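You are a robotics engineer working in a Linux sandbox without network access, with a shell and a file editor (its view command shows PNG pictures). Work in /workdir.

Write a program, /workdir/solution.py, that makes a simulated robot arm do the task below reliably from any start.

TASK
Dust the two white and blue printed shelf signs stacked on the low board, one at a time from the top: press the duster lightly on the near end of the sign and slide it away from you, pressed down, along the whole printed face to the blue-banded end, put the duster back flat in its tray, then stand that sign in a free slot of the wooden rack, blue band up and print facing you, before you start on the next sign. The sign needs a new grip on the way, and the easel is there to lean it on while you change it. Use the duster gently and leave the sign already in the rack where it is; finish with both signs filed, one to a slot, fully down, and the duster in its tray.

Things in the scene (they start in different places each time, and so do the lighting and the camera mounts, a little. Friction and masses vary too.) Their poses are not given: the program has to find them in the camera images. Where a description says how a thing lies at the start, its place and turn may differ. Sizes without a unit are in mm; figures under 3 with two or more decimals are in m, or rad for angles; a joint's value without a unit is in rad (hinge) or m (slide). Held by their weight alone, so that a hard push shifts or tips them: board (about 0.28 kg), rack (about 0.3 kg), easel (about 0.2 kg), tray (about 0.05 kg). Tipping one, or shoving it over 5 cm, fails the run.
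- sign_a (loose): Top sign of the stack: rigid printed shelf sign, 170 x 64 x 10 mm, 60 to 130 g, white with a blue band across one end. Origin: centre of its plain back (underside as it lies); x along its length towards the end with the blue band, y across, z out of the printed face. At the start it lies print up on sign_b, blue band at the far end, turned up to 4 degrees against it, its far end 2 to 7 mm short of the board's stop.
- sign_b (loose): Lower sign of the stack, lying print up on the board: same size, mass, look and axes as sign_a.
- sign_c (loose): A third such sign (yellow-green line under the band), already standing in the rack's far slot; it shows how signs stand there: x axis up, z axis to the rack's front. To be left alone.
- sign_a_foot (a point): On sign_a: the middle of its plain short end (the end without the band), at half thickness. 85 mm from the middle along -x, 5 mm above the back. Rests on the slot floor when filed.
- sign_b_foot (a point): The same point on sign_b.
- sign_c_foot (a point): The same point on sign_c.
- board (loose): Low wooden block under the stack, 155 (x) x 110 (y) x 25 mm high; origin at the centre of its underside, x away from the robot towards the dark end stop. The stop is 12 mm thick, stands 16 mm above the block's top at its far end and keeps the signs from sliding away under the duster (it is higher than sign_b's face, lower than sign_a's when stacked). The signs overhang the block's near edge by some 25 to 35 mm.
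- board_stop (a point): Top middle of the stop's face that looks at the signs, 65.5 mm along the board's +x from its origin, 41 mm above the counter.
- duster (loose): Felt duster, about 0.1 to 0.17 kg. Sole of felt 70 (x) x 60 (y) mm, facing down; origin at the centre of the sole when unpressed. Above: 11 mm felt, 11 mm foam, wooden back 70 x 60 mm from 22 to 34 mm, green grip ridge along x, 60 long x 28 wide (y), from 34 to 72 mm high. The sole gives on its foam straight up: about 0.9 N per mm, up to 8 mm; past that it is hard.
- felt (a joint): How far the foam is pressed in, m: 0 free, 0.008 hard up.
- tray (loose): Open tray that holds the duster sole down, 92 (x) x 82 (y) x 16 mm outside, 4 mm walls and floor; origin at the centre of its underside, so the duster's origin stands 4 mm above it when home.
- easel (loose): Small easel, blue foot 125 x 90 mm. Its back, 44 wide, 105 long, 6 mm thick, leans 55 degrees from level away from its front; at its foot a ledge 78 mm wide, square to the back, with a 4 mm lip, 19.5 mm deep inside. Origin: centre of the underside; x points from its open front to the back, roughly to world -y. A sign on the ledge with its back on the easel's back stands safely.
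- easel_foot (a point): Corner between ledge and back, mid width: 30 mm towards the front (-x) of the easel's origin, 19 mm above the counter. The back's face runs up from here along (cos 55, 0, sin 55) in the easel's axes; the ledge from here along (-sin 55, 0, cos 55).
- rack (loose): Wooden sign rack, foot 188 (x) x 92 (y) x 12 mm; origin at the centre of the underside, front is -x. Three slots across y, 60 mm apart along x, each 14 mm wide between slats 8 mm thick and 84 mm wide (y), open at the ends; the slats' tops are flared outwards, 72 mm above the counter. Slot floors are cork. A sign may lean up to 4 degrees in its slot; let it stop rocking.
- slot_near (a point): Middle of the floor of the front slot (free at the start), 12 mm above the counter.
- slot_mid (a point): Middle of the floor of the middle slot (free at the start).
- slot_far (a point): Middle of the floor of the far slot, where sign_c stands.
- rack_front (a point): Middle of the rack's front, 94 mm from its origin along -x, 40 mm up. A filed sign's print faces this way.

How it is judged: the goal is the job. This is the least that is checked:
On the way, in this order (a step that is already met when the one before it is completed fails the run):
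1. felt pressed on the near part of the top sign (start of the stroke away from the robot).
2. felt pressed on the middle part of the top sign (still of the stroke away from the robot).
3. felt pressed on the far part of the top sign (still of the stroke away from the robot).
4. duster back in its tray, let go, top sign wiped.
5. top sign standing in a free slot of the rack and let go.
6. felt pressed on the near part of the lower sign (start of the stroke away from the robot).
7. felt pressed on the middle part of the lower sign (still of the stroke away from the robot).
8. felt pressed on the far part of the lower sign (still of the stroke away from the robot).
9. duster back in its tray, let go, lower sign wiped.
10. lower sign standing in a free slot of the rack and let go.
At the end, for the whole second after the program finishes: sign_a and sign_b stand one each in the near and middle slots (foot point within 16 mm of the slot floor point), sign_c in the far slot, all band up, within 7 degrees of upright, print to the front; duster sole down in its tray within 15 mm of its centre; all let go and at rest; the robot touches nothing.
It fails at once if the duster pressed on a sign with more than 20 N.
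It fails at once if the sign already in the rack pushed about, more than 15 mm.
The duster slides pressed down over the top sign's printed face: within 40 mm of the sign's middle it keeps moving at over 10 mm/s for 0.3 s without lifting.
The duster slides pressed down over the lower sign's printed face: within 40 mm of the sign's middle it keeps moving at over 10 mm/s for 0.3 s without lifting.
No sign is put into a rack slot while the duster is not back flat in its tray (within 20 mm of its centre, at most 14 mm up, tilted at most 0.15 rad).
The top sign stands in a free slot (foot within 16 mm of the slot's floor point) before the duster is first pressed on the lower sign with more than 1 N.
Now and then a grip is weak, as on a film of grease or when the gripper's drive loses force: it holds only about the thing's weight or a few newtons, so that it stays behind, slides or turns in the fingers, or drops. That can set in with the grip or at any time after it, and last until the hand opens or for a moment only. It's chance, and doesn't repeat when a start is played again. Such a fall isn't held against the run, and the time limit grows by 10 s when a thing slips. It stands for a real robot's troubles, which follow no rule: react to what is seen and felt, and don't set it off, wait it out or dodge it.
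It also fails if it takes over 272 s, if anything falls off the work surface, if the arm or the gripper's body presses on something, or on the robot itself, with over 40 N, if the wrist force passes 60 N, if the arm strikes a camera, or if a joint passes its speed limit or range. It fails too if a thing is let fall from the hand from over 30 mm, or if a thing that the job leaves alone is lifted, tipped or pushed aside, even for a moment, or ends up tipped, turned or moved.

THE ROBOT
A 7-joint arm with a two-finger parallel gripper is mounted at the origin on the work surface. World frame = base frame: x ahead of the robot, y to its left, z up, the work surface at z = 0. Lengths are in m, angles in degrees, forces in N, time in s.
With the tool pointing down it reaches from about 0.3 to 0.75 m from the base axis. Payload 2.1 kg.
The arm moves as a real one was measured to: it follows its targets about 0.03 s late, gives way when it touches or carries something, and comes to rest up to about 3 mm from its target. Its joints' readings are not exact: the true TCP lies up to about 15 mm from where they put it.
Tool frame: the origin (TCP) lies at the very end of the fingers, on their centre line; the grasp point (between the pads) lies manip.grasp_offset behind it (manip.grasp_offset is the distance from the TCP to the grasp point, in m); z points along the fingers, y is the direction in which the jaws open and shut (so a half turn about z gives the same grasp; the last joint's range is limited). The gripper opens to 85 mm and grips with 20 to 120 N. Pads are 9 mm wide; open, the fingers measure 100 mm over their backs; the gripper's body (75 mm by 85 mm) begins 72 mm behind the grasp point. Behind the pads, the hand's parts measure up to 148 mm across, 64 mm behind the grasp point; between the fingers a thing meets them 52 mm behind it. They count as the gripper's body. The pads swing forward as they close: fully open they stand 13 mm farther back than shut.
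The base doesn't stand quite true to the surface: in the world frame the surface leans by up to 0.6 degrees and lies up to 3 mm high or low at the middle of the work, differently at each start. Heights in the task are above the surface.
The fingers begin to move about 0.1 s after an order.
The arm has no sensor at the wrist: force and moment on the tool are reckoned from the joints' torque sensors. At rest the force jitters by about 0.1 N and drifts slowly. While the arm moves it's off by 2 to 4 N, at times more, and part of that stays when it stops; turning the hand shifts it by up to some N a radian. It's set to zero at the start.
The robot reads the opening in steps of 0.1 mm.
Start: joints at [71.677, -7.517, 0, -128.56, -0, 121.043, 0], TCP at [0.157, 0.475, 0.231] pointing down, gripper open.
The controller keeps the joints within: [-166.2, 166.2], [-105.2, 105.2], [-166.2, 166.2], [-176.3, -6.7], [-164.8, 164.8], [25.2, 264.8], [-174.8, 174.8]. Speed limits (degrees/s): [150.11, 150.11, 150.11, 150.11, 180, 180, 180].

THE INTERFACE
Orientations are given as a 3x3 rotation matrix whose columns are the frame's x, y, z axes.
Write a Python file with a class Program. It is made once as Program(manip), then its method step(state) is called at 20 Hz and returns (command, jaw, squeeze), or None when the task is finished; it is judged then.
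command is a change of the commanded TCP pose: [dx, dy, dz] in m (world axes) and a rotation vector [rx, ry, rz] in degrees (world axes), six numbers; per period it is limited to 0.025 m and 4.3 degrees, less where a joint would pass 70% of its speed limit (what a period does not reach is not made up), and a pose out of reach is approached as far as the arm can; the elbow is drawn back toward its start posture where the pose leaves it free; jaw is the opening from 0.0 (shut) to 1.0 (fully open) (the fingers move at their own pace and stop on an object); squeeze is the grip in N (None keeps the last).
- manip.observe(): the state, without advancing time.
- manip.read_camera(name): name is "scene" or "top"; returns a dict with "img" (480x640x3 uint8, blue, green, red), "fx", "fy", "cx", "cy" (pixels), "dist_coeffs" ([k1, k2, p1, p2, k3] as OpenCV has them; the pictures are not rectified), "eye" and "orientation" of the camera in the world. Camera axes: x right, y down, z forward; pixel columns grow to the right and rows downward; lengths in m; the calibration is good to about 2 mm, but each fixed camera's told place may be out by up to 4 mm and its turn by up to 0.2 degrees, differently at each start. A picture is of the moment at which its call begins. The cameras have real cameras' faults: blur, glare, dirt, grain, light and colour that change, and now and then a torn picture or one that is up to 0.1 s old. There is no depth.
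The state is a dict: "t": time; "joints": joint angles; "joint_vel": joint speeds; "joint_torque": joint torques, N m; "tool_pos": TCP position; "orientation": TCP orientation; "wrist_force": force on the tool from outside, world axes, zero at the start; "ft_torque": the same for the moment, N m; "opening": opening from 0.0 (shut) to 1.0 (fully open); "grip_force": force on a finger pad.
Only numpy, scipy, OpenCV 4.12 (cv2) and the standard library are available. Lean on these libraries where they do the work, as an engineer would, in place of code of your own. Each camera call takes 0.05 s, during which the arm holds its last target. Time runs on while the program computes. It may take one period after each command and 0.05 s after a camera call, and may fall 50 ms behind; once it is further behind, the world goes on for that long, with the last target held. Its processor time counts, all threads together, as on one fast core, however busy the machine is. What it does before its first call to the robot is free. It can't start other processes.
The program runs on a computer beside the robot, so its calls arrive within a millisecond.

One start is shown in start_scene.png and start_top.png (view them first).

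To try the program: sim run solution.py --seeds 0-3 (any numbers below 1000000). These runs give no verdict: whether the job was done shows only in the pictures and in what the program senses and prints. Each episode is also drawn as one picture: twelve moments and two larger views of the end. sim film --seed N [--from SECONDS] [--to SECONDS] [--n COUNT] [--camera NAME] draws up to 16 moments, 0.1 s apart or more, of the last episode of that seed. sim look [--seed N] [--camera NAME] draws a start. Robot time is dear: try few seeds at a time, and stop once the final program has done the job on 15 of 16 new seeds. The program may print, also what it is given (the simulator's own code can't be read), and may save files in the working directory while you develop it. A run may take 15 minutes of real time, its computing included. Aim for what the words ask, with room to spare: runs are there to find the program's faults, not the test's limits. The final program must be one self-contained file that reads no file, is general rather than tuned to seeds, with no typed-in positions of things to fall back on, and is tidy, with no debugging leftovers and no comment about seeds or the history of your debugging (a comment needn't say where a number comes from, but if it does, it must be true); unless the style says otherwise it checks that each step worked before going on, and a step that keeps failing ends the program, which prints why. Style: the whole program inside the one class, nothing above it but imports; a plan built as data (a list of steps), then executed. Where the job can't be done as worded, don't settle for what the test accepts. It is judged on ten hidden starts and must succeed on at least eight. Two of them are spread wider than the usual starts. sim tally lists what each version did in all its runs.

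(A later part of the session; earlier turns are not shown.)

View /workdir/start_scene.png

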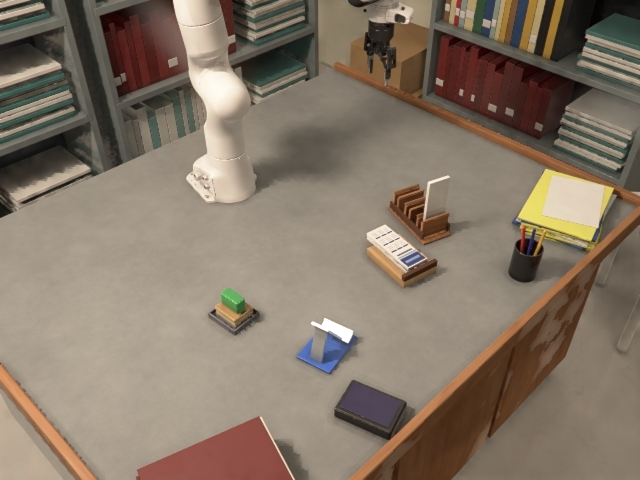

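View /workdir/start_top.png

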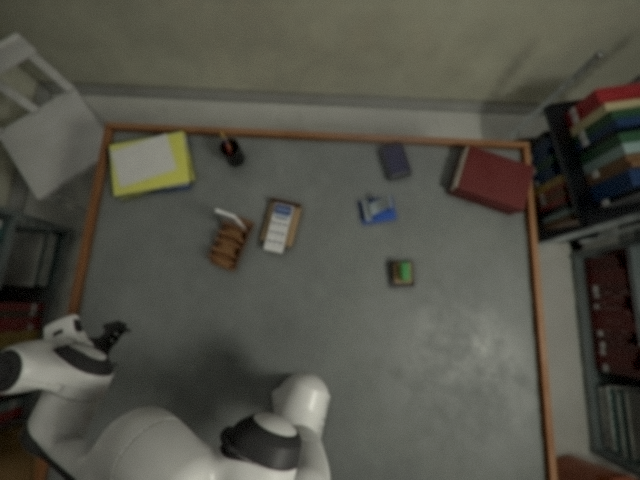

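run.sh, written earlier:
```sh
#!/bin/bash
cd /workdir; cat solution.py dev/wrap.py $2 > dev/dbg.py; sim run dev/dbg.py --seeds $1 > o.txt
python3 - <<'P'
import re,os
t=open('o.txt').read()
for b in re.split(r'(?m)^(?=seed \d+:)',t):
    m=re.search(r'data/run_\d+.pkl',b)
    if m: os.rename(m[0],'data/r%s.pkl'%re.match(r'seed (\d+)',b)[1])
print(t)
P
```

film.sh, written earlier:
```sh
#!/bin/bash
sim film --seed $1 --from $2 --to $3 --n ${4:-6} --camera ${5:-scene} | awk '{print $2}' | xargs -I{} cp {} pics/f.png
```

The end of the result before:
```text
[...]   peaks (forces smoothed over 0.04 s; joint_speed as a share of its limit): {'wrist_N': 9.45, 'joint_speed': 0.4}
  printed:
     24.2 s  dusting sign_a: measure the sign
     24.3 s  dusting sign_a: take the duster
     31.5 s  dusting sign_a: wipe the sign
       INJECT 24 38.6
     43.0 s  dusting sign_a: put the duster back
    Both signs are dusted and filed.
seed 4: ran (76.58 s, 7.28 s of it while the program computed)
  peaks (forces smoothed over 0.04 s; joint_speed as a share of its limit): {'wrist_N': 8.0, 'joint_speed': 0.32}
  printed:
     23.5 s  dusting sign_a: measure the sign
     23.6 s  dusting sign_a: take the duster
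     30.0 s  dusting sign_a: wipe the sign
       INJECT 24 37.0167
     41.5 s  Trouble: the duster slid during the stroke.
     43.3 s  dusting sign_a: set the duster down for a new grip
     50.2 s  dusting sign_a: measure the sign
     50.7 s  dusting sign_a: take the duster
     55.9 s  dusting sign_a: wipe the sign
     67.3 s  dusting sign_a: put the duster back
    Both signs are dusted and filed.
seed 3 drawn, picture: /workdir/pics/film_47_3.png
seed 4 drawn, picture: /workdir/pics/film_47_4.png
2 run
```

```bash
cd /workdir && python3 dev/show.py 3 30 54; python3 dev/lg.py 3 36.5 42 3; python3 dev/show.py 4 30 45;  python3 dev/lg.py 4 35.5 41 3
```

```text
30.1 take_duster grasp duster 26.7 36.7 [ 1.1 -1.1 -0.7] [ -28.6   28.6    0.7 -109.6   -0.3  138.8  -10.3]
34.5 dust    sight [ 0.1 -0.2] -> [ 0.  -0.1]
34.5 dust  choose duster [-1.8  0.1  0.3] [ 0.  -0.5  0. ] score 0.75 0.39s
37.9 dust press depth 4.0 [-1.  -0.4  5.3]
40.6 dust stroke Fz 2.7 4.4 6.1 depth [4.5 5.9] endF [-1.6 -2.1  3. ]
43.0 dust    sight [ 0.4 -0.5] -> [ 0.2 -0.4]
43.0 dust  choose duster [-3.1  0.2  4.6] [ 0.2 -0.2 -0.2] score 0.73 0.49s
46.6 return_duster    sight [-0.   0.1] -> [-0.   0.1]
46.6 return_duster  choose duster [-0.6  0.1  0. ] [ 0.  -2.7 -0. ] score 0.70 0.48s
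46.6 return_duster  fit tray [ 0.6 -0.1  0. ] [ 0.   0.  -0.8] 0.07s
49.5 return_duster feel False left 2.4
51.5 return_duster    sight [-0.1 -0.2] -> [-0.  -0.1]
51.5 return_duster  choose duster [0.6 0.5 0. ] [-0.   0.   1.4] score 0.74 0.14s
51.5 return_duster confirm duster 0.74
36.50 dust/press/press [539.7  27.8  93.3] [-1.3  0.2  1.9] F [-0.3 -0.7 -2.5] g 26.7 36.7
36.65 dust/press/press [539.7  27.7  91.7] [-1.3  0.1  2.1] F [-0.  -1.1 -2.4] g 26.7 36.7
36.80 dust/press/press [539.7  27.6  90. ] [-1.3  0.   2.1] F [ 0.2 -1.3 -2.5] g 26.7 36.7
36.95 dust/press/press [539.7  27.5  88. ] [-1.3 -0.1  2. ] F [ 0.1 -1.4 -2.6] g 26.7 36.7
37.10 dust/press/press [539.7  27.4  86.3] [-1.3 -0.2  2.1] F [ 0.9 -1.  -2.3] g 26.7 36.7
37.25 dust/press/press [539.7  27.3  84.6] [-1.2 -0.3  2.1] F [ 0.7 -1.1 -1.7] g 26.7 36.7
37.40 dust/press/press [539.7  27.3  82.8] [-1.2 -0.3  2.1] F [ 0.6 -1.3 -0.9] g 26.7 36.7
37.55 dust/press/press [539.8  27.3  81.7] [-1.2 -0.3  2.8] F [ 1.1 -1.4 -0. ] g 26.7 36.7
37.70 dust/press/press [539.8  27.3  80.4] [-1.2 -0.3  3.3] F [ 0.3 -1.7  0.6] g 26.7 36.9
37.85 dust/press/press [539.9  27.3  79.2] [-1.1 -0.3  3.8] F [-0.3 -2.   1.7] g 26.7 36.9
38.00 dust [541.   27.6  78.2] [-5.8 -1.5  2.9] F [-2.3 -1.8  2. ] g 26.7 37.0
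38.15 dust [548.5  29.4  78.3] [-4.  -1.1  3. ] F [-0.8 -2.5  2.3] g 26.7 37.1
38.30 dust [554.1  30.7  77.9] [-4.2 -1.2  2.6] F [-1.1 -3.9  2.5] g 26.7 37.1
38.45 dust [559.8  32.2  78.3] [-4.3 -1.2  3. ] F [-1.4 -3.3  1.8] g 26.7 37.1
38.60 dust [565.6  33.7  78. ] [-4.2 -1.2  2.7] F [-1.2 -3.2  2.1] g 26.7 37.1
38.75 dust [571.3  35.2  77.9] [-4.3 -1.2  2.6] F [ 1.1 -2.2 -1.5] g 29.9 0.0
38.90 dust [576.8  36.7  76. ] [-4.5 -1.   0.7] F [-1.  -2.  -0.6] g 30.1 0.7
39.05 dust [582.8  38.1  77.1] [-4.3 -1.1  1.8] F [-0.5 -1.5 -0.1] g 30.1 0.2
39.20 dust [588.4  39.6  76.6] [-4.5 -1.1  1.3] F [-0.3 -2.   0.6] g 30.1 0.5
39.35 dust [594.2  41.   76.7] [-4.4 -1.1  1.4] F [-0.  -0.8  0.2] g 30.1 0.4
39.50 dust [600.   42.5  76.8] [-4.4 -1.1  1.4] F [-0.3 -0.4 -0.5] g 30.1 0.4
39.65 dust [605.7  43.9  76.7] [-4.4 -1.1  1.4] F [-0.8 -1.2  1.5] g 30.1 0.4
39.80 dust [611.5  45.4  76.8] [-4.4 -1.1  1.4] F [-1.4 -2.2  0.8] g 30.1 0.4
39.95 dust [617.3  46.8  76.8] [-4.4 -1.1  1.5] F [-2.4 -2.4  1.2] g 26.9 36.4
40.10 dust [623.   48.3  76.9] [-4.4 -1.1  1.6] F [-1.2 -2.2 -0.1] g 26.9 36.4
40.25 dust [628.8  49.7  76.8] [-4.4 -1.1  1.5] F [-1.4 -2.1 -0.1] g 26.9 36.4
40.40 dust [634.6  51.2  76.9] [-4.4 -1.1  1.6] F [-1.5 -2.6 -0.9] g 26.9 36.4
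40.55 dust [640.3  52.6  76.9] [-4.4 -1.1  1.6] F [-1.3 -3.2 -0.7] g 26.9 36.5
40.70 dust/wait [644.5  53.7  76.7] [-0.2 -0.   1.4] F [-1.4 -2.1 -0. ] g 26.9 36.5
40.85 dust [644.5  53.7  76.7] [-0.2 -0.  -0.6] F [-1.8 -1.8 -0.1] g 26.9 36.6
41.00 dust [644.5  53.7  78.6] [-0.2 -0.  -1.7] F [-0.9 -2.2 -1.9] g 26.9 36.5
41.15 dust [644.4  53.6  81.2] [-0.4 -0.1 -2.2] F [-1.  -2.3 -2.7] g 26.9 36.3
41.30 dust [644.5  53.6  84.1] [-0.3 -0.1 -2.2] F [-0.3 -1.9 -3.7] g 26.9 36.3
41.45 dust [644.4  53.6  87.3] [-0.3 -0.1 -2. ] F [ 0.6 -1.8 -3.7] g 26.9 36.3
41.60 dust/move [644.4  53.6  89.6] [-0.4 -0.1 -2.6] F [ 0.5 -1.1 -3.8] g 26.9 36.3
41.75 dust/move [644.8  53.6  94.2] [ 0.  -0.1 -9.8] F [ 0.  -1.8 -4.5] g 26.9 36.3
41.90 dust/move [645.1  53.6 110.6] [ 0.3 -0.1 -7.4] F [-0.6 -2.1 -1.2] g 26.9 36.3
33.0 dust    sight [ 0.1 -0. ] -> [ 0. -0.]
33.0 dust  choose duster [-1.1  0.2  0.2] [ 0.  -0.5 -0. ] score 0.80 0.33s
36.3 dust press depth 4.1 [-0.1  1.9  4.6]
39.0 dust stroke Fz 0.1 2.8 5.6 depth [4.5 6.2] endF [0.  2.  1.1]
41.5 dust    sight [0.2 0.1] -> [0.1 0.1]
41.5 dust  choose duster [-7.1  0.8 -3.4] [-0.3 -2.5  1.4] score 0.69 0.41s
35.52 dust/press/press [477.  -13.7  86.1] [-0.9  0.7  2.4] F [ 1.7  3.9 -1.7] g 26.7 36.6
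35.67 dust/press/press [477.  -13.8  84.3] [-0.9  0.7  2.4] F [ 1.5  3.9 -2. ] g 26.7 36.6
35.82 dust/press/press [477.1 -13.7  82.8] [-0.8  0.7  2.8] F [ 1.2  4.4 -0.1] g 26.7 36.7
35.97 dust/press/press [477.1 -13.7  81.7] [-0.9  0.7  3.4] F [0.7 4.6 1.2] g 26.7 36.8
36.12 dust/press/press [477.1 -13.7  80.3] [-0.9  0.7  3.7] F [0.9 5.2 2. ] g 26.7 37.0
36.27 dust/press/press [477.2 -13.7  79.1] [-0.7  0.7  4.3] F [0.8 5.3 3.1] g 26.7 37.1
36.42 dust [478.3 -14.2  78. ] [-4.8  3.2  3.3] F [0.4 5.8 3.7] g 26.7 37.2
36.57 dust [485.  -17.8  78.3] [-3.2  2.7  3.5] F [1.5 5.1 3.5] g 26.7 37.2
36.72 dust [490.2 -20.6  77.7] [-3.1  3.   2.9] F [1.  5.4 3.5] g 26.7 37.2
36.87 dust [495.2 -23.3  78.2] [-3.2  3.3  3.4] F [0.9 5.2 3.5] g 26.7 37.2
37.02 dust [500.3 -26.3  77.9] [-3.2  3.3  3.2] F [1.9 5.6 3.8] g 26.7 37.2
37.17 dust [505.4 -29.5  77.7] [-3.2  3.1  3. ] F [ 2.8  4.  -1.4] g 29.9 0.0
37.32 dust [510.1 -32.8  75.9] [-3.7  2.8  1.2] F [1.  5.1 0.2] g 30.1 0.8
37.47 dust [515.4 -35.8  76.9] [-3.5  2.9  2.1] F [ 2.   5.2 -0.7] g 30.1 0.4
37.62 dust [520.4 -38.9  76.4] [-3.6  2.8  1.7] F [1.8 5.4 0.1] g 30.1 0.6
37.77 dust [525.5 -42.   76.5] [-3.5  2.8  1.8] F [ 2.2  4.9 -0.6] g 30.1 0.5
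37.92 dust [530.6 -45.1  76.6] [-3.6  2.7  1.8] F [ 1.6  3.7 -1.2] g 30.1 0.5
38.07 dust [535.7 -48.2  76.5] [-3.6  2.7  1.8] F [1.3 3.9 0.1] g 30.1 0.5
38.22 dust [540.8 -51.3  76.5] [-3.6  2.6  1.8] F [1.6 3.  0.8] g 30.1 0.5
38.37 dust [546.  -54.3  76.5] [-3.5  2.6  1.8] F [1.7 3.1 1.6] g 27.5 35.7
38.52 dust [551.  -57.4  76.6] [-3.6  2.6  1.9] F [2.3 3.7 1.2] g 27.5 35.7
38.67 dust [556.1 -60.4  76.6] [-3.6  2.6  1.8] F [2.2 4.  1.4] g 27.5 35.7
38.82 dust [561.2 -63.4  76.6] [-3.6  2.6  1.9] F [ 0.8  5.  -0.2] g 27.5 35.7
38.97 dust [566.3 -66.5  76.6] [-3.6  2.6  1.8] F [ 0.9  5.  -1. ] g 27.5 35.7
39.12 dust/wait [570.  -68.7  76.4] [0.1 0.3 1.6] F [2.8 5.2 1.4] g 27.5 35.7
39.27 dust [570.  -68.7  76.4] [ 0.1  0.3 -0.3] F [2.1 5.1 1.3] g 27.5 35.7
39.42 dust [570.  -68.7  78.2] [ 0.1  0.3 -1.5] F [ 2.7  5.4 -0.4] g 27.5 35.6
39.57 dust [569.8 -68.7  80.9] [-0.1  0.4 -1.9] F [ 2.6  5.1 -2.1] g 27.5 35.5
39.72 dust [570.  -68.7  83.8] [ 0.   0.3 -1.9] F [ 3.2  5.1 -1.7] g 27.5 35.5
39.87 dust [569.9 -68.7  87. ] [-0.   0.3 -1.8] F [ 2.5  5.1 -1.9] g 27.5 35.5
40.02 dust/move [569.9 -68.7  89.4] [-0.1  0.3 -2.2] F [ 1.8  5.3 -1.3] g 27.5 35.5
40.17 dust/move [570.2 -68.8  93.9] [ 0.3  0.3 -9.5] F [ 2.5  5.4 -2.8] g 27.5 35.5
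40.32 dust/move [570.5 -68.8 110.3] [ 0.6  0.2 -7. ] F [ 3.1  3.1 -1.4] g 27.5 35.5
40.47 dust/move [569.8 -68.8 124. ] [-0.2  0.3  0.4] F [ 1.7  2.7 -0.7] g 27.5 35.5
40.62 dust/look/settle/wait [569.4 -68.8 124.8] [-0.5  0.3  1.1] F [ 2.   2.8 -1.3] g 27.5 35.5
40.77 dust/look/settle/wait [569.2 -68.7 124.2] [-0.7  0.4  0.5] F [ 2.3  3.3 -0.7] g 27.5 35.5
40.92 dust/look/settle [569.2 -68.7 124.2] [-0.8  0.4  0.4] F [ 2.3  3.  -0.7] g 27.5 35.5
```

```bash
cd /workdir && grep -n "def lift" -A16 solution.py; for s in 20 21 22 23 100 101 102 103; do python3 dev/show.py $s | grep -A2 "stroke Fz" | grep -v "sight\|^--"; done
```

```text
759:    def lift(self, shift):
760-        """Lift the thing just gripped; if the pads lose their force or it slides to their tips, set it down again."""
761-        name, start, rest = self.held, self.aim, self.things[self.held]
762-        unsure = 0
763-        for command in self.move(self.pose(shift) @ start, speed=0.07):
764-            yield command
765-            firm = self.state["grip_force"] > 0.55 * self.SQUEEZE and self.gap() > self.held_gap - 0.001
766-            unsure = 0 if firm else unsure + 1
767-            if unsure == 3:
768-                yield from self.move(start, speed=0.05)
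769-                yield from self.release()
770-                self.things[name] = rest
771-                raise RuntimeError("the grip is weak")
772-
773-    def release(self):
774-        yield from self.wait(0.15)
775-        self.held = None
39.8 dust stroke Fz 5.2 6.1 6.9 depth [4.6 4.6] endF [-3.8  0.3  6.1]
42.3 dust  choose duster [-0.6 -0.1 -0.3] [0.  0.1 0. ] score 0.82 0.48s
113.1 dust stroke Fz 4.8 5.5 6.7 depth [4.5 4.4] endF [-2.5 -1.1  5.2]
115.5 dust  choose duster [-0.  -0.1 -0.2] [-0.  -0.2 -0. ] score 0.82 0.41s
40.0 dust stroke Fz 2.8 4.3 5.7 depth [4.6 4.7] endF [0.  0.6 3.9]
42.5 dust  choose duster [ 0.2 -0.3 -0.5] [-0.  -0.3  0. ] score 0.70 0.54s
106.6 dust stroke Fz 2.4 3.8 6.1 depth [4.4 4.5] endF [-1.3  0.1  2.6]
108.6 dust  choose duster [ 0.6 -0.2 -0.4] [ 0.  -0.4  0. ] score 0.70 0.42s
40.4 dust stroke Fz 3.1 4.4 5.7 depth [4.3 4.5] endF [-1.2  0.5  3.9]
42.6 dust  choose duster [ 0.2 -0.1 -0.3] [-0.  -0.6 -0. ] score 0.75 0.50s
104.3 dust stroke Fz 4.2 5.3 6.5 depth [4.6 4.8] endF [-1.9 -0.3  4.2]
106.6 dust  choose duster [-0.1 -0.1 -0.2] [ 0.  -0.2 -0. ] score 0.74 0.36s
45.0 dust stroke Fz 2.7 4.1 5.8 depth [4.4 4.5] endF [-1.9  0.2  3.4]
47.5 dust  choose duster [-0.1 -0.3 -0.6] [ 0.  -0.4  0. ] score 0.78 0.52s
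111.0 dust stroke Fz 3.0 4.0 4.9 depth [4.6 4.7] endF [-1.4 -1.1  3. ]
113.5 dust  choose duster [-0.  -0.2 -0.3] [ 0.  -0.1 -0. ] score 0.77 0.44s
39.6 dust stroke Fz 3.6 4.4 5.2 depth [4.4 4.6] endF [-2.4  0.9  4.2]
41.6 dust  choose duster [ 0.1  0.1 -0.1] [ 0.  -0.1 -0. ] score 0.84 0.48s
106.9 dust stroke Fz 2.1 3.0 4.1 depth [4.5 4.7] endF [0.2 1.8 3. ]
108.9 dust  choose duster [ 0.1  0.1 -0. ] [ 0.   0.1 -0. ] score 0.85 0.42s
40.0 dust stroke Fz 5.1 6.0 7.1 depth [4.3 4.3] endF [-2.3 -2.5  6.4]
42.1 dust  choose duster [ 0.3 -0.3 -0.7] [ 0.  -0.3  0. ] score 0.78 0.41s
107.5 dust stroke Fz 2.8 3.8 5.0 depth [4.4 4.5] endF [-0.8  0.5  4. ]
109.5 dust  choose duster [0.1 0.1 0.1] [-0.   0.1  0. ] score 0.79 0.41s
56.1 dust stroke Fz 4.3 5.2 6.7 depth [4.5 4.5] endF [-1.9  0.4  6.7]
58.4 dust  choose duster [ 0.2 -0.2 -0.3] [-0.   0.7  0. ] score 0.81 0.45s
121.2 dust stroke Fz 2.8 4.2 6.0 depth [4.3 4.4] endF [-1.3  1.2  5.7]
123.4 dust  choose duster [-0.  -0.  -0.1] [ 0.   0.6 -0. ] score 0.80 0.42s
42.2 dust stroke Fz 3.5 4.6 5.5 depth [4.6 4.7] endF [-2.1  0.4  4.4]
44.6 dust  choose duster [ 0.3  0.1 -0. ] [-0.  -0.1  0. ] score 0.80 0.44s
109.7 dust stroke Fz 4.2 5.2 6.3 depth [4.6 4.7] endF [-3.1 -1.   4.9]
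112.1 dust  choose duster [-0.5  0.1  0.1] [-0.   0.7 -0. ] score 0.81 0.41s
```

```bash
cd /workdir && PYTHONPATH=dev python3 - <<'P'
from ed import *
s=open('solution.py').read()
a=s.index("    def lift(self, shift):"); b=s.index("    def release(self):")
s=s[:a]+'''    def while_firm(self, motion):
        """Run a motion until the pads lose their force or the load slides to their tips; tells whether it finished."""
        unsure = 0
        for command in motion:
            yield command
            firm = self.state["grip_force"] > 0.55 * self.SQUEEZE and self.gap() > self.held_gap - 0.001
            unsure = 0 if firm else unsure + 1
            if unsure == 3:
                return False
        return True

    def lift(self, shift):
        """Lift the thing just gripped; if the grip is weak, set it down again."""
        name, start, rest = self.held, self.aim, self.things[self.held]
        if not (yield from self.while_firm(self.move(self.pose(shift) @ start, speed=0.07))):
            yield from self.move(start, speed=0.05)
            yield from self.release()
            self.things[name] = rest
            raise RuntimeError("the grip is weak")

'''+s[b:]
open('solution.py','w').write(s)
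edit('''        yield from self.slide(self.pose(self.things[sign][:3, 0] * (end - start)) @ self.aim, 0.04)
''','''        stroke = self.slide(self.pose(self.things[sign][:3, 0] * (end - start)) @ self.aim, 0.04)
        if not (yield from self.while_firm(stroke)):
            yield from self.slide(self.raised(self.aim, self.PRESS), 0.02)
            yield from self.release()
            raise RuntimeError("the grip went weak during the stroke")
''')
edit('''< 0.007, "the duster slid during the stroke"''','''< 0.004, "the duster slid during the stroke"''')
edit('"""One pressed stroke from the plain end to the banded end."""','"""One pressed stroke from the plain end to the banded end; a weak grip leaves the duster on the sign."""')
P
awk 'length>120{print FNR": "length}' solution.py
sed -i "s/s.log\[-1\]\[0\]=='dust'/s.log[-1][0]=='dust\/while_firm'/; s/if s.n==15:/if s.n==(2 if s.things['sign_a'][1,3]>0 else 40):/; s/s.drop=7 if.*else 24;/s.drop=12;/" dev/inj2.py; cat dev/inj2.py; dev/run.sh 3-4 dev/inj2.py | grep -v "calibration at\|survey\|data/"; python3 dev/show.py 3 34 80;python3 dev/show.py 4 34 80
```

```text


_Dbg = Program
class Program(_Dbg):
    """Test harness: loosens the grip during the stroke."""
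    def build_plan(s):
        s.drop=0; s.n=0
        return [p for p in super().build_plan() if 'sign_b' not in p.stage and p.stage not in('finish','filing sign_a')]
    def step(s,st):
        r=super().step(st)
        if r is None or not s.things: return r
        if s.log[-1][0]=='dust/while_firm':
            s.n+=1
            if s.n==(2 if s.things['sign_a'][1,3]>0 else 40):
                s.drop=12; s.j=st['opening']+.04; print('   INJECT',s.drop,st['t'])
        if s.drop: s.drop-=1; return r[0],s.j,r[2]
        return r
seed 3: ran (53.93 s, 5.72 s of it while the program computed)
  peaks (forces smoothed over 0.04 s; joint_speed as a share of its limit): {'wrist_N': 9.41, 'joint_speed': 0.4}
  printed:
     24.6 s  dusting sign_a: measure the sign
     24.7 s  dusting sign_a: take the duster
     31.8 s  dusting sign_a: wipe the sign
     43.3 s  dusting sign_a: put the duster back
    Both signs are dusted and filed.
seed 4: ran (51.08 s, 4.98 s of it while the program computed)
  peaks (forces smoothed over 0.04 s; joint_speed as a share of its limit): {'wrist_N': 7.98, 'joint_speed': 0.32}
  printed:
     23.8 s  dusting sign_a: measure the sign
     23.9 s  dusting sign_a: take the duster
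     30.3 s  dusting sign_a: wipe the sign
     41.7 s  dusting sign_a: put the duster back
    Both signs are dusted and filed.
seed 3 drawn, picture: /workdir/pics/film_49_3.png
seed 4 drawn, picture: /workdir/pics/film_49_4.png
2 run

34.9 dust    sight [ 0.1 -0.1] -> [ 0.  -0.1]
34.9 dust  choose duster [-1.9  0.1  0.3] [-0.  -0.6 -0. ] score 0.75 0.38s
38.2 dust press depth 4.0 [-2.3 -1.7  5.9]
40.9 dust stroke Fz 5.7 6.7 7.9 depth [4.5 4.5] endF [-4.1 -1.3  6.8]
43.3 dust    sight [ 0.4 -0.5] -> [ 0.2 -0.3]
43.3 dust  choose duster [-0.2  0.1  0.1] [-0.   0.1  0. ] score 0.75 0.51s
47.3 return_duster    sight [-0.   0.1] -> [-0.   0.1]
47.3 return_duster  choose duster [-0.5 -0.1 -0.1] [-0.  -2.8 -0. ] score 0.69 0.44s
47.3 return_duster  fit tray [ 0.6 -0.1  0. ] [ 0.   0.  -0.8] 0.06s
50.1 return_duster feel False left 2.2
52.2 return_duster    sight [-0.1 -0.2] -> [-0.  -0.1]
52.2 return_duster  choose duster [1.1 0.3 0. ] [ 0.  -0.   0.5] score 0.74 0.15s
52.2 return_duster confirm duster 0.74
36.5 dust press depth 3.8 [1.2 1.3 4. ]
39.2 dust stroke Fz 1.6 2.9 4.0 depth [4.9 5.2] endF [1.3 2.  3.8]
41.7 dust    sight [0.3 0.1] -> [0.2 0.1]
41.7 dust  choose duster [-1.1  0.3  0.3] [ 0.  -0.5  0. ] score 0.81 0.39s
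44.7 return_duster    sight [-0. -0.] -> [-0. -0.]
44.7 return_duster  choose duster [-1.6 -0.3 -0.2] [-0.   0.4  0. ] score 0.82 0.37s
44.7 return_duster  fit tray [-0.1 -0.   0. ] [0.  0.  0.2] 0.06s
47.4 return_duster feel False left 1.2
49.4 return_duster    sight [ 0. -0.] -> [ 0. -0.]
49.4 return_duster  choose duster [ 2.7 -0.7  0. ] [ 0.  -0.  -0.4] score 0.79 0.15s
49.4 return_duster confirm duster 0.79
```

```bash
cd /workdir && sed -i "s/=='dust\/while_firm'/=='dust'/" dev/inj2.py; dev/run.sh 3-4 dev/inj2.py | grep -v "calibration at\|survey\|data/"; python3 dev/show.py 3 34 80;python3 dev/show.py 4 34 80
```

```text
seed 3: ran (66.54 s, 6.59 s of it while the program computed)
  peaks (forces smoothed over 0.04 s; joint_speed as a share of its limit): {'wrist_N': 9.45, 'joint_speed': 0.4}
  printed:
     24.4 s  dusting sign_a: measure the sign
     24.5 s  dusting sign_a: take the duster
     31.7 s  dusting sign_a: wipe the sign
       INJECT 12 38.125
     39.9 s  Trouble: the grip went weak during the stroke.
     40.8 s  dusting sign_a: measure the sign
     40.9 s  dusting sign_a: take the duster
     47.0 s  dusting sign_a: wipe the sign
     56.4 s  dusting sign_a: put the duster back
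    Both signs are dusted and filed.
seed 4: ran (66.21 s, 5.76 s of it while the program computed)
  peaks (forces smoothed over 0.04 s; joint_speed as a share of its limit): {'wrist_N': 8.0, 'joint_speed': 0.32}
  printed:
     23.6 s  dusting sign_a: measure the sign
     23.7 s  dusting sign_a: take the duster
     30.0 s  dusting sign_a: wipe the sign
       INJECT 12 38.275
     40.1 s  Trouble: the grip went weak during the stroke.
     41.0 s  dusting sign_a: measure the sign
     41.1 s  dusting sign_a: take the duster
     46.9 s  dusting sign_a: wipe the sign
     56.9 s  dusting sign_a: put the duster back
    Both signs are dusted and filed.
seed 3 drawn, picture: /workdir/pics/film_51_3.png
seed 4 drawn, picture: /workdir/pics/film_51_4.png
2 run

34.7 dust    sight [ 0.1 -0.2] -> [ 0.  -0.1]
34.7 dust  choose duster [-1.9  0.1  0.3] [ 0.  -0.5  0. ] score 0.75 0.37s
38.1 dust press depth 4.0 [-1.9 -0.3  6. ]
40.9 measure_lying  choose sign_a [-0.2  0.1  0. ] [ 0.   0.  -0.1] score 0.89 0.23s
40.9 measure_lying confirm sign_a 0.89
43.0 take_duster    sight [-0.1 -0.4] -> [-0.1 -0.3]
43.0 take_duster  choose duster [-3.7 -0.  -0. ] [-0.  0. -1.] score 0.78 0.14s
43.0 take_duster confirm duster 0.78
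45.7 take_duster grasp duster 26.7 36.4 [-0.7 -0.9 -2.1] [   2.3   12.6    0.5 -127.9    0.   141.2   -9.7]
48.1 dust    sight [ 0.1 -0.1] -> [ 0.1 -0.1]
48.1 dust  choose duster [-0.4  0.2  0.4] [-0.  -0.4 -0. ] score 0.74 0.39s
51.5 dust press depth 4.0 [-0.5  0.9  3.6]
54.2 dust stroke Fz 3.1 4.0 5.5 depth [4.4 4.5] endF [-1.3  0.1  5.5]
56.4 dust    sight [ 0.3 -0.4] -> [ 0.2 -0.3]
56.4 dust  choose duster [0.1 0.2 0.2] [ 0. -0.  0.] score 0.76 0.52s
60.0 return_duster    sight [0.  0.1] -> [0.  0.1]
60.0 return_duster  choose duster [-0.6 -0.1 -0.1] [-0.  -2.9 -0. ] score 0.70 0.43s
60.0 return_duster  fit tray [ 0.7 -0.1  0. ] [ 0.   0.  -0.7] 0.06s
62.8 return_duster feel False left 1.9
64.8 return_duster    sight [-0.1 -0.2] -> [-0.  -0.1]
64.8 return_duster  choose duster [ 0.4 -0.   0. ] [-0.  0.  1.] score 0.73 0.15s
64.8 return_duster confirm duster 0.73
36.3 dust press depth 4.1 [-0.1  2.1  4.7]
41.1 measure_lying  choose sign_a [0.6 0.2 0. ] [0.  0.  0.5] score 0.91 0.16s
41.1 measure_lying confirm sign_a 0.91
42.9 take_duster    sight [0.3 0. ] -> [0.2 0. ]
42.9 take_duster  choose duster [-2.   0.7 -0. ] [ 0.  -0.  -0.3] score 0.83 0.17s
42.9 take_duster confirm duster 0.83
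45.5 take_duster grasp duster 26.9 36.5 [1.7 4.7 1.7] [  -6.9   14.7   -0.  -123.8   -0.6  138.8   25.3]
48.6 dust    sight [-0.  0.] -> [-0.  0.]
48.6 dust  choose duster [-1.8  0.3  0.4] [-0.  -0.2  0. ] score 0.82 0.32s
51.8 dust press depth 3.9 [ 0.4 -0.3  2.3]
54.5 dust stroke Fz 2.3 4.3 6.0 depth [4.3 4.7] endF [-1.7  0.4  3.8]
56.9 dust    sight [0.2 0.1] -> [0.1 0.1]
56.9 dust  choose duster [ 0.5  0.2 -0. ] [ 0.   0.4 -0. ] score 0.81 0.42s
59.9 return_duster    sight [-0.1 -0. ] -> [-0.1 -0. ]
59.9 return_duster  choose duster [-0.7 -0.3 -0.3] [ 0.   0.1 -0. ] score 0.81 0.36s
59.9 return_duster  fit tray [-0.2 -0.   0. ] [0.  0.  0.2] 0.06s
62.6 return_duster feel False left 1.6
64.6 return_duster    sight [ 0.  -0.1] -> [ 0.  -0.1]
64.6 return_duster  choose duster [ 2.6 -0.9  0. ] [-0.   0.   0.2] score 0.80 0.11s
64.6 return_duster confirm duster 0.80
```

```bash
cd /workdir && md5sum solution.py; sim run solution.py --seeds 200-203 | tee v1.txt | grep -v "s  calibration at\|s  survey\|s  dusting\|s  filing"
```

```text
1059645d12a6619a5ffb6f1c6306f28c  solution.py
seed 200: ran (153.63 s, 12.33 s of it while the program computed)
  peaks (forces smoothed over 0.04 s; joint_speed as a share of its limit): {'wrist_N': 7.54, 'joint_speed': 0.53}
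  printed:
    149.3 s  finish: check the result
    Both signs are dusted and filed.
seed 201: ran (161.38 s, 12.18 s of it while the program computed)
  peaks (forces smoothed over 0.04 s; joint_speed as a share of its limit): {'wrist_N': 8.92, 'joint_speed': 0.52}
  printed:
    157.0 s  finish: check the result
    Both signs are dusted and filed.
seed 202: ran (156.62 s, 12.57 s of it while the program computed)
  peaks (forces smoothed over 0.04 s; joint_speed as a share of its limit): {'wrist_N': 7.85, 'joint_speed': 0.52}
  printed:
    152.4 s  finish: check the result
    Both signs are dusted and filed.
seed 203: ran (159.63 s, 12.58 s of it while the program computed)
  peaks (forces smoothed over 0.04 s; joint_speed as a share of its limit): {'wrist_N': 8.06, 'joint_speed': 0.52}
  printed:
    155.2 s  finish: check the result
    Both signs are dusted and filed.
seed 200 drawn, picture: /workdir/pics/film_55_200.png
seed 201 drawn, picture: /workdir/pics/film_55_201.png
seed 202 drawn, picture: /workdir/pics/film_55_202.png
seed 203 drawn, picture: /workdir/pics/film_55_203.png
4 run
```

```bash
cd /workdir && sim run solution.py --seeds 204-207 | tee v2.txt | grep -v "s  calibration at\|s  survey\|s  dusting\|s  filing"
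cat > dev/ends.py <<'P'
import sys,glob,cv2,numpy as np,os
T=[]
for s in range(int(sys.argv[1]),int(sys.argv[2])+1):
    f=max(glob.glob(f'pics/film_*_{s}.png'),key=os.path.getmtime); im=cv2.imread(f)[675:,600:][70:400,80:520].copy()
    cv2.putText(im,str(s),(5,20),0,.7,(0,255,255),2); T.append(im)
cv2.imwrite('pics/ends.png',np.vstack([np.hstack(T[i:i+4]) for i in range(0,len(T),4)]))
P
python3 dev/ends.py 200 207
```

View /workdir/pics/ends.png

```text
seed 204: ran (157.12 s, 11.62 s of it while the program computed)
  peaks (forces smoothed over 0.04 s; joint_speed as a share of its limit): {'wrist_N': 9.25, 'joint_speed': 0.52}
  printed:
    152.9 s  finish: check the result
    Both signs are dusted and filed.
seed 205: ran (161.91 s, 11.86 s of it while the program computed)
  peaks (forces smoothed over 0.04 s; joint_speed as a share of its limit): {'wrist_N': 7.7, 'joint_speed': 0.52}
  printed:
    157.9 s  finish: check the result
    Both signs are dusted and filed.
seed 206: ran (157.81 s, 11.31 s of it while the program computed)
  peaks (forces smoothed over 0.04 s; joint_speed as a share of its limit): {'wrist_N': 8.56, 'joint_speed': 0.52}
  printed:
    153.4 s  finish: check the result
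    Both signs are dusted and filed.
seed 207: ran (157.57 s, 11.22 s of it while the program computed)
  peaks (forces smoothed over 0.04 s; joint_speed as a share of its limit): {'wrist_N': 9.53, 'joint_speed': 0.52}
  printed:
    153.6 s  finish: check the result
    Both signs are dusted and filed.
seed 204 drawn, picture: /workdir/pics/film_59_204.png
seed 205 drawn, picture: /workdir/pics/film_59_205.png
seed 206 drawn, picture: /workdir/pics/film_59_206.png
seed 207 drawn, picture: /workdir/pics/film_59_207.png
4 run
```

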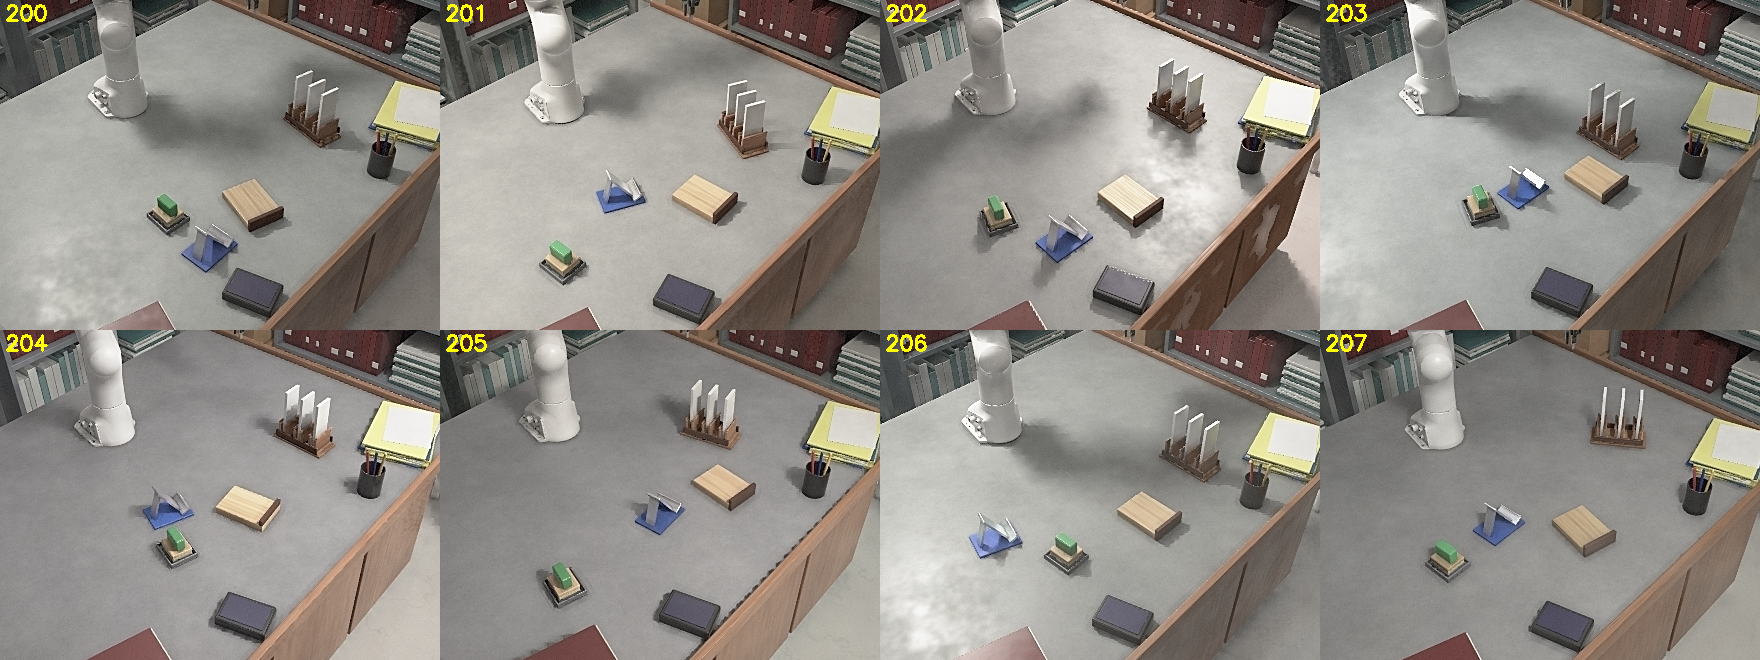

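```bash
cd /workdir && sim run solution.py --seeds 208-211 | tee v3.txt | grep -v "s  calibration at\|s  survey\|s  dusting\|s  filing"
```

```text
seed 208: ran (160.45 s, 11.2 s of it while the program computed)
  peaks (forces smoothed over 0.04 s; joint_speed as a share of its limit): {'wrist_N': 8.06, 'joint_speed': 0.52}
  printed:
    156.2 s  finish: check the result
    Both signs are dusted and filed.
seed 209: ran (158.75 s, 11.4 s of it while the program computed)
  peaks (forces smoothed over 0.04 s; joint_speed as a share of its limit): {'wrist_N': 7.98, 'joint_speed': 0.52}
  printed:
    137.2 s  Trouble: the grip is weak.
    154.5 s  finish: check the result
    Both signs are dusted and filed.
seed 210: ran (281.27 s, 21.88 s of it while the program computed)
  peaks (forces smoothed over 0.04 s; joint_speed as a share of its limit): {'wrist_N': 10.14, 'joint_speed': 0.53}
  printed:
     39.3 s  Trouble: the grip went weak during the stroke.
    172.6 s  Trouble: the sign does not go into its slot.
    208.8 s  Trouble: the sign does not go into its slot.
    244.6 s  Trouble: the sign does not go into its slot.
    Giving up: 'stand the sign in the rack' failed 4 times; the last time, the sign does not go into its slot.
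seed 211: ran (158.23 s, 11.43 s of it while the program computed)
  peaks (forces smoothed over 0.04 s; joint_speed as a share of its limit): {'wrist_N': 8.92, 'joint_speed': 0.51}
  printed:
    153.5 s  finish: check the result
    Both signs are dusted and filed.
seed 208 drawn, picture: /workdir/pics/film_63_208.png
seed 209 drawn, picture: /workdir/pics/film_63_209.png
seed 210 drawn, picture: /workdir/pics/film_63_210.png
seed 211 drawn, picture: /workdir/pics/film_63_211.png
4 run
```

```bash
cd /workdir && sed -n '/seed 210: ran/,/seed 211: ran/p' v3.txt; cat dev/film.sh; dev/film.sh 210 112 160 16
```

View /workdir/pics/film_63_210.png

View /workdir/pics/f.png

```text
seed 210: ran (281.27 s, 21.88 s of it while the program computed)
  peaks (forces smoothed over 0.04 s; joint_speed as a share of its limit): {'wrist_N': 10.14, 'joint_speed': 0.53}
  printed:
      0.0 s  survey: find the things
      0.1 s  calibration at the rack: touch down
      9.9 s  calibration at the board: touch down
     14.5 s  calibration at the easel: touch down
     19.9 s  calibration at the tray: touch down
     24.8 s  dusting sign_a: measure the sign
     24.9 s  dusting sign_a: take the duster
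     31.4 s  dusting sign_a: wipe the sign
     39.3 s  Trouble: the grip went weak during the stroke.
     40.2 s  dusting sign_a: measure the sign
     40.3 s  dusting sign_a: take the duster
     46.1 s  dusting sign_a: wipe the sign
     55.1 s  dusting sign_a: put the duster back
     63.7 s  filing sign_a: pick the sign up
     69.9 s  filing sign_a: lean the sign on the easel
     80.0 s  filing sign_a: take the sign by its top
     88.5 s  filing sign_a: stand the sign in the rack
    101.7 s  dusting sign_b: measure the sign
    102.2 s  dusting sign_b: take the duster
    110.0 s  dusting sign_b: wipe the sign
    120.8 s  dusting sign_b: put the duster back
    129.3 s  filing sign_b: pick the sign up
    135.4 s  filing sign_b: lean the sign on the easel
    145.6 s  filing sign_b: take the sign by its top
    153.9 s  filing sign_b: stand the sign in the rack
    172.6 s  Trouble: the sign does not go into its slot.
    173.5 s  filing sign_b: lean the sign on the easel
    184.7 s  filing sign_b: take the sign by its top
    190.3 s  filing sign_b: stand the sign in the rack
    208.8 s  Trouble: the sign does not go into its slot.
    209.7 s  filing sign_b: lean the sign on the easel
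    220.6 s  filing sign_b: take the sign by its top
    226.0 s  filing sign_b: stand the sign in the rack
    244.6 s  Trouble: the sign does not go into its slot.
    245.4 s  filing sign_b: lean the sign on the easel
    256.3 s  filing sign_b: take the sign by its top
    261.7 s  filing sign_b: stand the sign in the rack
    Giving up: 'stand the sign in the rack' failed 4 times; the last time, the sign does not go into its slot.
seed 211: ran (158.23 s, 11.43 s of it while the program computed)
#!/bin/bash
sim film --seed $1 --from $2 --to $3 --n ${4:-6} --camera ${5:-scene} | awk '{print $2}' | xargs -I{} cp {} pics/f.png
```

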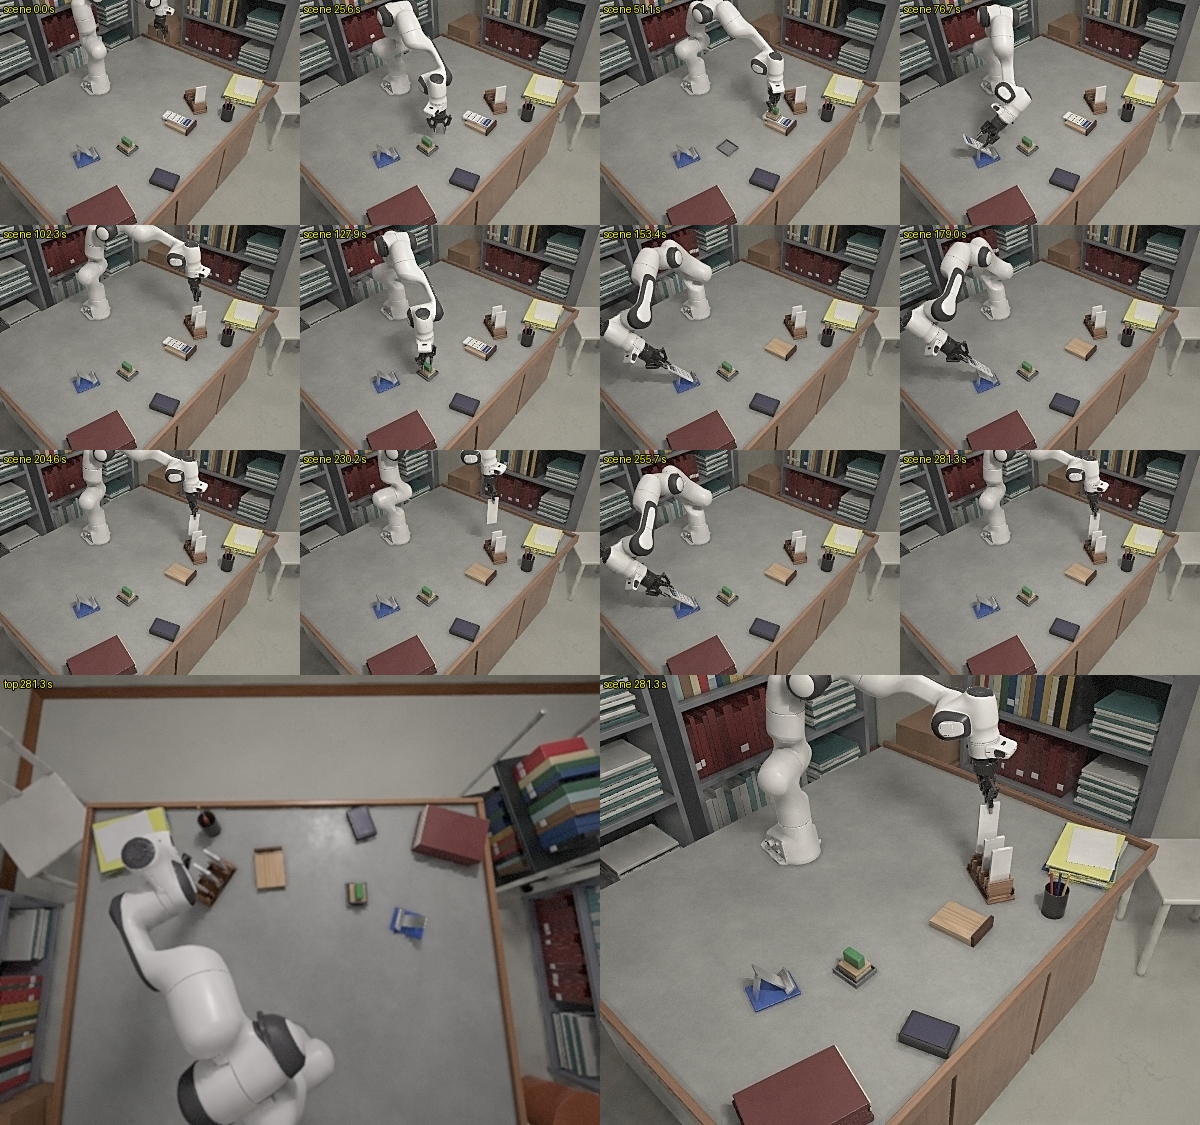

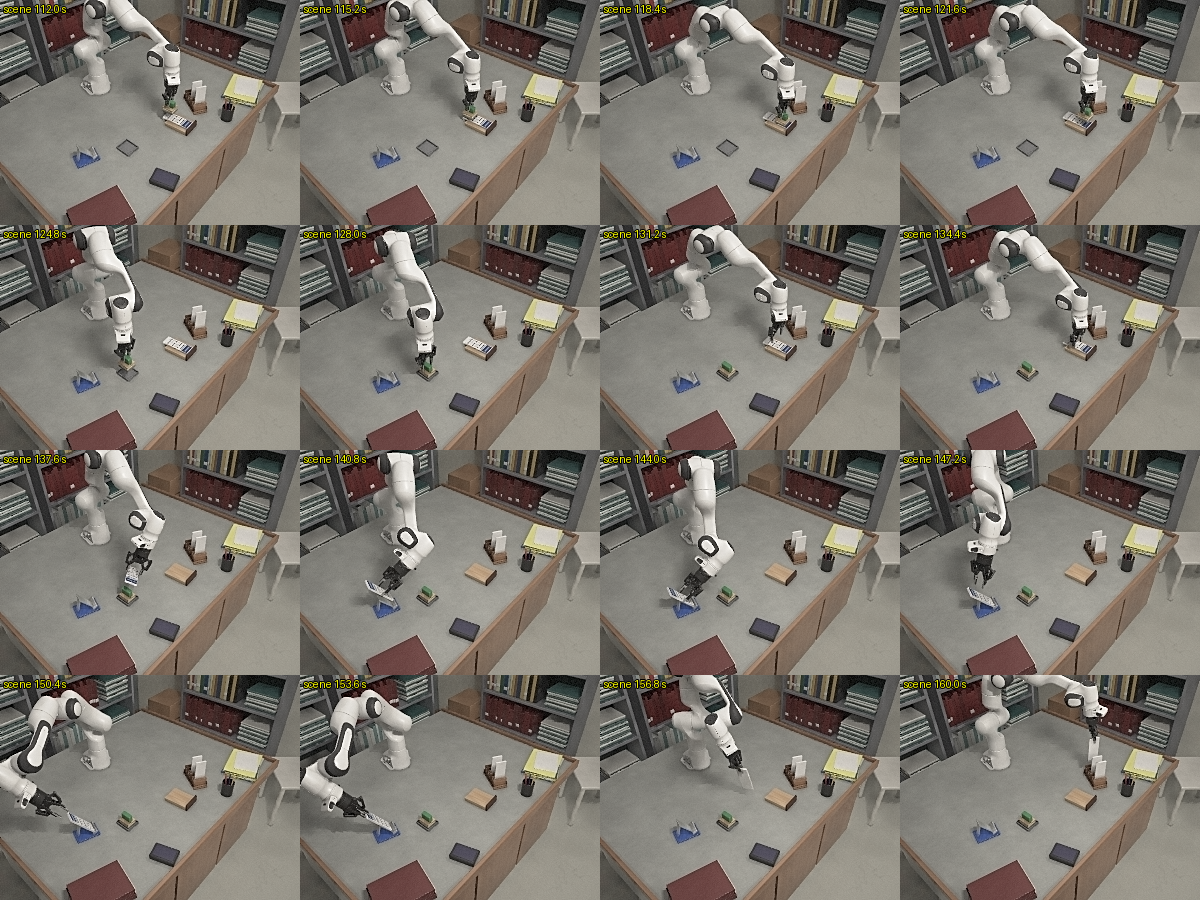

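```bash
cd /workdir && cat > dev/one.py <<'P'


_Dbg = Program
class Program(_Dbg):
    TRIES=2
    def build_plan(s):
        return [p for p in super().build_plan() if 'dusting' not in p.stage]
P
dev/run.sh 210 dev/one.py | grep -v "calibration at\|survey\|data/"; python3 dev/show.py 210
```

```text
seed 210: ran (143.95 s, 10.2 s of it while the program computed)
  peaks (forces smoothed over 0.04 s; joint_speed as a share of its limit): {'wrist_N': 9.31, 'joint_speed': 0.53}
  printed:
     24.4 s  filing sign_a: pick the sign up
     30.5 s  filing sign_a: lean the sign on the easel
     40.7 s  filing sign_a: take the sign by its top
     49.2 s  filing sign_a: stand the sign in the rack
     62.4 s  filing sign_b: pick the sign up
     69.2 s  filing sign_b: lean the sign on the easel
     79.6 s  filing sign_b: take the sign by its top
     87.9 s  filing sign_b: stand the sign in the rack
    106.6 s  Trouble: the sign does not go into its slot.
    107.5 s  filing sign_b: lean the sign on the easel
    118.5 s  filing sign_b: take the sign by its top
    124.1 s  filing sign_b: stand the sign in the rack
    Giving up: 'stand the sign in the rack' failed 2 times; the last time, the sign does not go into its slot.
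seed 210 drawn, picture: /workdir/pics/film_64_210.png
1 run

6.5 calibrate_at    sight [-1.2 -1.8] -> [-0. -0.]
8.8 calibrate_at feel True left 32.7
8.8 calibrate_at    sight [-5.] -> [-0.]
11.8 calibrate_at    sight [0.4 0.1] -> [0.1 0. ]
13.6 calibrate_at feel True left 19.1
13.6 calibrate_at    sight [-0.8] -> [-0.1]
17.4 calibrate_at    sight [-0.4  0.4] -> [-0.  0.]
18.9 calibrate_at feel True left 19.3
18.9 calibrate_at    sight [-1.1] -> [-0.]
22.1 calibrate_at    sight [ 0.1 -0.1] -> [ 0.1 -0.1]
23.8 calibrate_at feel True left 17.9
23.8 calibrate_at    sight [0.1] -> [0.]
26.7 take_flat    sight [ 0.4 -0.5] -> [ 0.2 -0.3]
26.7 take_flat  choose sign_a [0.5 0.8 0. ] [ 0.   0.  -0.7] score 0.87 0.20s
26.7 take_flat confirm sign_a 0.87
29.5 take_flat grasp sign_a 61.2 40.1 [-2.  -2.3  1.8] [   3.1   29.1    2.6 -110.    -2.7  139.4    0.7]
35.4 lean    sight [ 0.3 -0.4] -> [ 0.  -0.1]
35.4 lean  choose sign_a [ 1.  -0.2  0.8] [-0.  -0.2  0. ] score 0.89 0.46s
39.4 lean feel False left 0.9
45.4 take_top    sight [-0.3 -0. ] -> [-0.1  0. ]
45.4 take_top  fit easel [-0.2  1.   0. ] [0.  0.  0.1] 0.08s
45.4 take_top  fit sign_a [-0.4 -0.   2.4] [ 0.  -0.4 -0. ] 0.08s
45.4 take_top confirm sign_a 0.93
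48.2 take_top grasp sign_a 8.7 37.0 [-0.7 -1.4 -0.6] [-73.8  37.2  12.8 -83.9  24.5 103.  -49. ]
55.2 file    sight [ 0.1 -0.1] -> [ 0.  -0.1]
55.2 file  fit rack [-0.2  0.1  0. ] [ 0.   0.  -0.1] 0.10s
55.2 file  choose sign_a [ 0.5 -1.4  0.5] [ 0.   0.3 -0.4] score 0.89 0.37s
59.6 file feel False left 1.7
60.4 file feel True left 8.9
62.4 file    sight [ 0.  -0.2] -> [ 0.  -0.1]
62.4 file  choose sign_a [-1.1  0.5 -1. ] [ 0.   1.4 -0.7] score 0.68 0.26s
62.4 file confirm sign_a 0.68
65.4 take_flat    sight [ 0.1 -0.2] -> [ 0.1 -0.2]
65.4 take_flat  choose sign_b [0.9 0.8 0. ] [0.  0.  0.5] score 0.91 0.18s
65.4 take_flat confirm sign_b 0.91
68.2 take_flat grasp sign_b 61.2 40.1 [-2.1 -1.6  2.3] [   7.7   30.5   -2.3 -109.4    1.2  140.     1. ]
74.2 lean    sight [ 0.1 -0.2] -> [ 0.  -0.1]
74.2 lean  choose sign_b [ 1.5 -0.1  0.6] [ 0.  -0.4  0. ] score 0.90 0.48s
78.2 lean feel False left 0.8
84.3 take_top    sight [-0.  0.] -> [-0.  0.]
84.3 take_top  fit easel [-0.4  0.4  0. ] [0.  0.  0.1] 0.08s
84.3 take_top  fit sign_b [-0.6  0.5  2.3] [-0.  -0.4 -0. ] 0.07s
84.3 take_top confirm sign_b 0.93
86.9 take_top grasp sign_b 8.7 36.9 [ 0.2 -2.2  0. ] [-73.7  37.6  12.8 -83.4  24.5 102.7 -48.9]
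94.4 file    sight [-0.1  0.1] -> [-0.1  0. ]
94.4 file  fit rack [-0.2  0.1  0. ] [0. 0. 0.] 0.09s
94.4 file  choose sign_b [ 1.  -1.4  1. ] [ 0.   1.7 -0.6] score 0.85 0.35s
97.4 file feel True left 41.2
98.9 file    sight [-0.1  0.1] -> [-0.1  0.1]
98.9 file  fit rack [-0.1  0.1  0. ] [0. 0. 0.] 0.10s
98.9 file  choose sign_b [0.8 0.2 0.4] [-0.   0.8 -0.7] score 0.80 0.37s
101.8 file feel True left 41.9
103.3 file    sight [-0.1  0.1] -> [-0.1  0. ]
103.3 file  fit rack [-0.  0.  0.] [ 0.  0. -0.] 0.10s
103.3 file  choose sign_b [1.4 0.4 0.7] [ 0.   0.6 -0.2] score 0.84 0.34s
105.9 file feel True left 51.5
113.5 lean    sight [0.3 0.1] -> [0.2 0.1]
113.5 lean  choose sign_b [-1.   1.1 -0.5] [-0.  -3.3  0.5] score 0.90 0.40s
117.1 lean feel True left 4.0
120.3 take_top    sight [-0.1  0. ] -> [-0.  0.]
120.3 take_top  fit easel [-0.3  0.2  0. ] [0.  0.  0.1] 0.08s
120.3 take_top  fit sign_b [-0.2 -1.2  2.6] [ 0.  -0.4  0. ] 0.08s
120.3 take_top confirm sign_b 0.93
123.2 take_top grasp sign_b 8.7 36.9 [-0.2 -2.   1.4] [-74.7  37.3  14.  -84.   23.6 103.1 -48.7]
130.6 file    sight [-0.1  0.1] -> [-0.1  0. ]
130.6 file  fit rack [-0.  0.  0.] [0. 0. 0.] 0.10s
130.6 file  choose sign_b [ 1.1 -1.2  1.1] [-0.   1.5 -0.6] score 0.84 0.35s
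133.5 file feel True left 41.6
135.0 file    sight [-0.   0.1] -> [-0.   0.1]
135.0 file  fit rack [0. 0. 0.] [ 0.  0. -0.] 0.08s
135.0 file  choose sign_b [0.6 0.1 0.4] [ 0.   1.3 -0.7] score 0.80 0.34s
137.8 file feel True left 42.3
139.3 file    sight [-0.1 -0. ] -> [-0.1 -0. ]
139.3 file  fit rack [-0. -0.  0.] [ 0.  0. -0.] 0.09s
139.3 file  choose sign_b [1.9 0.6 1.1] [-0.   0.2 -0.4] score 0.83 0.30s
141.9 file feel True left 52.4
```

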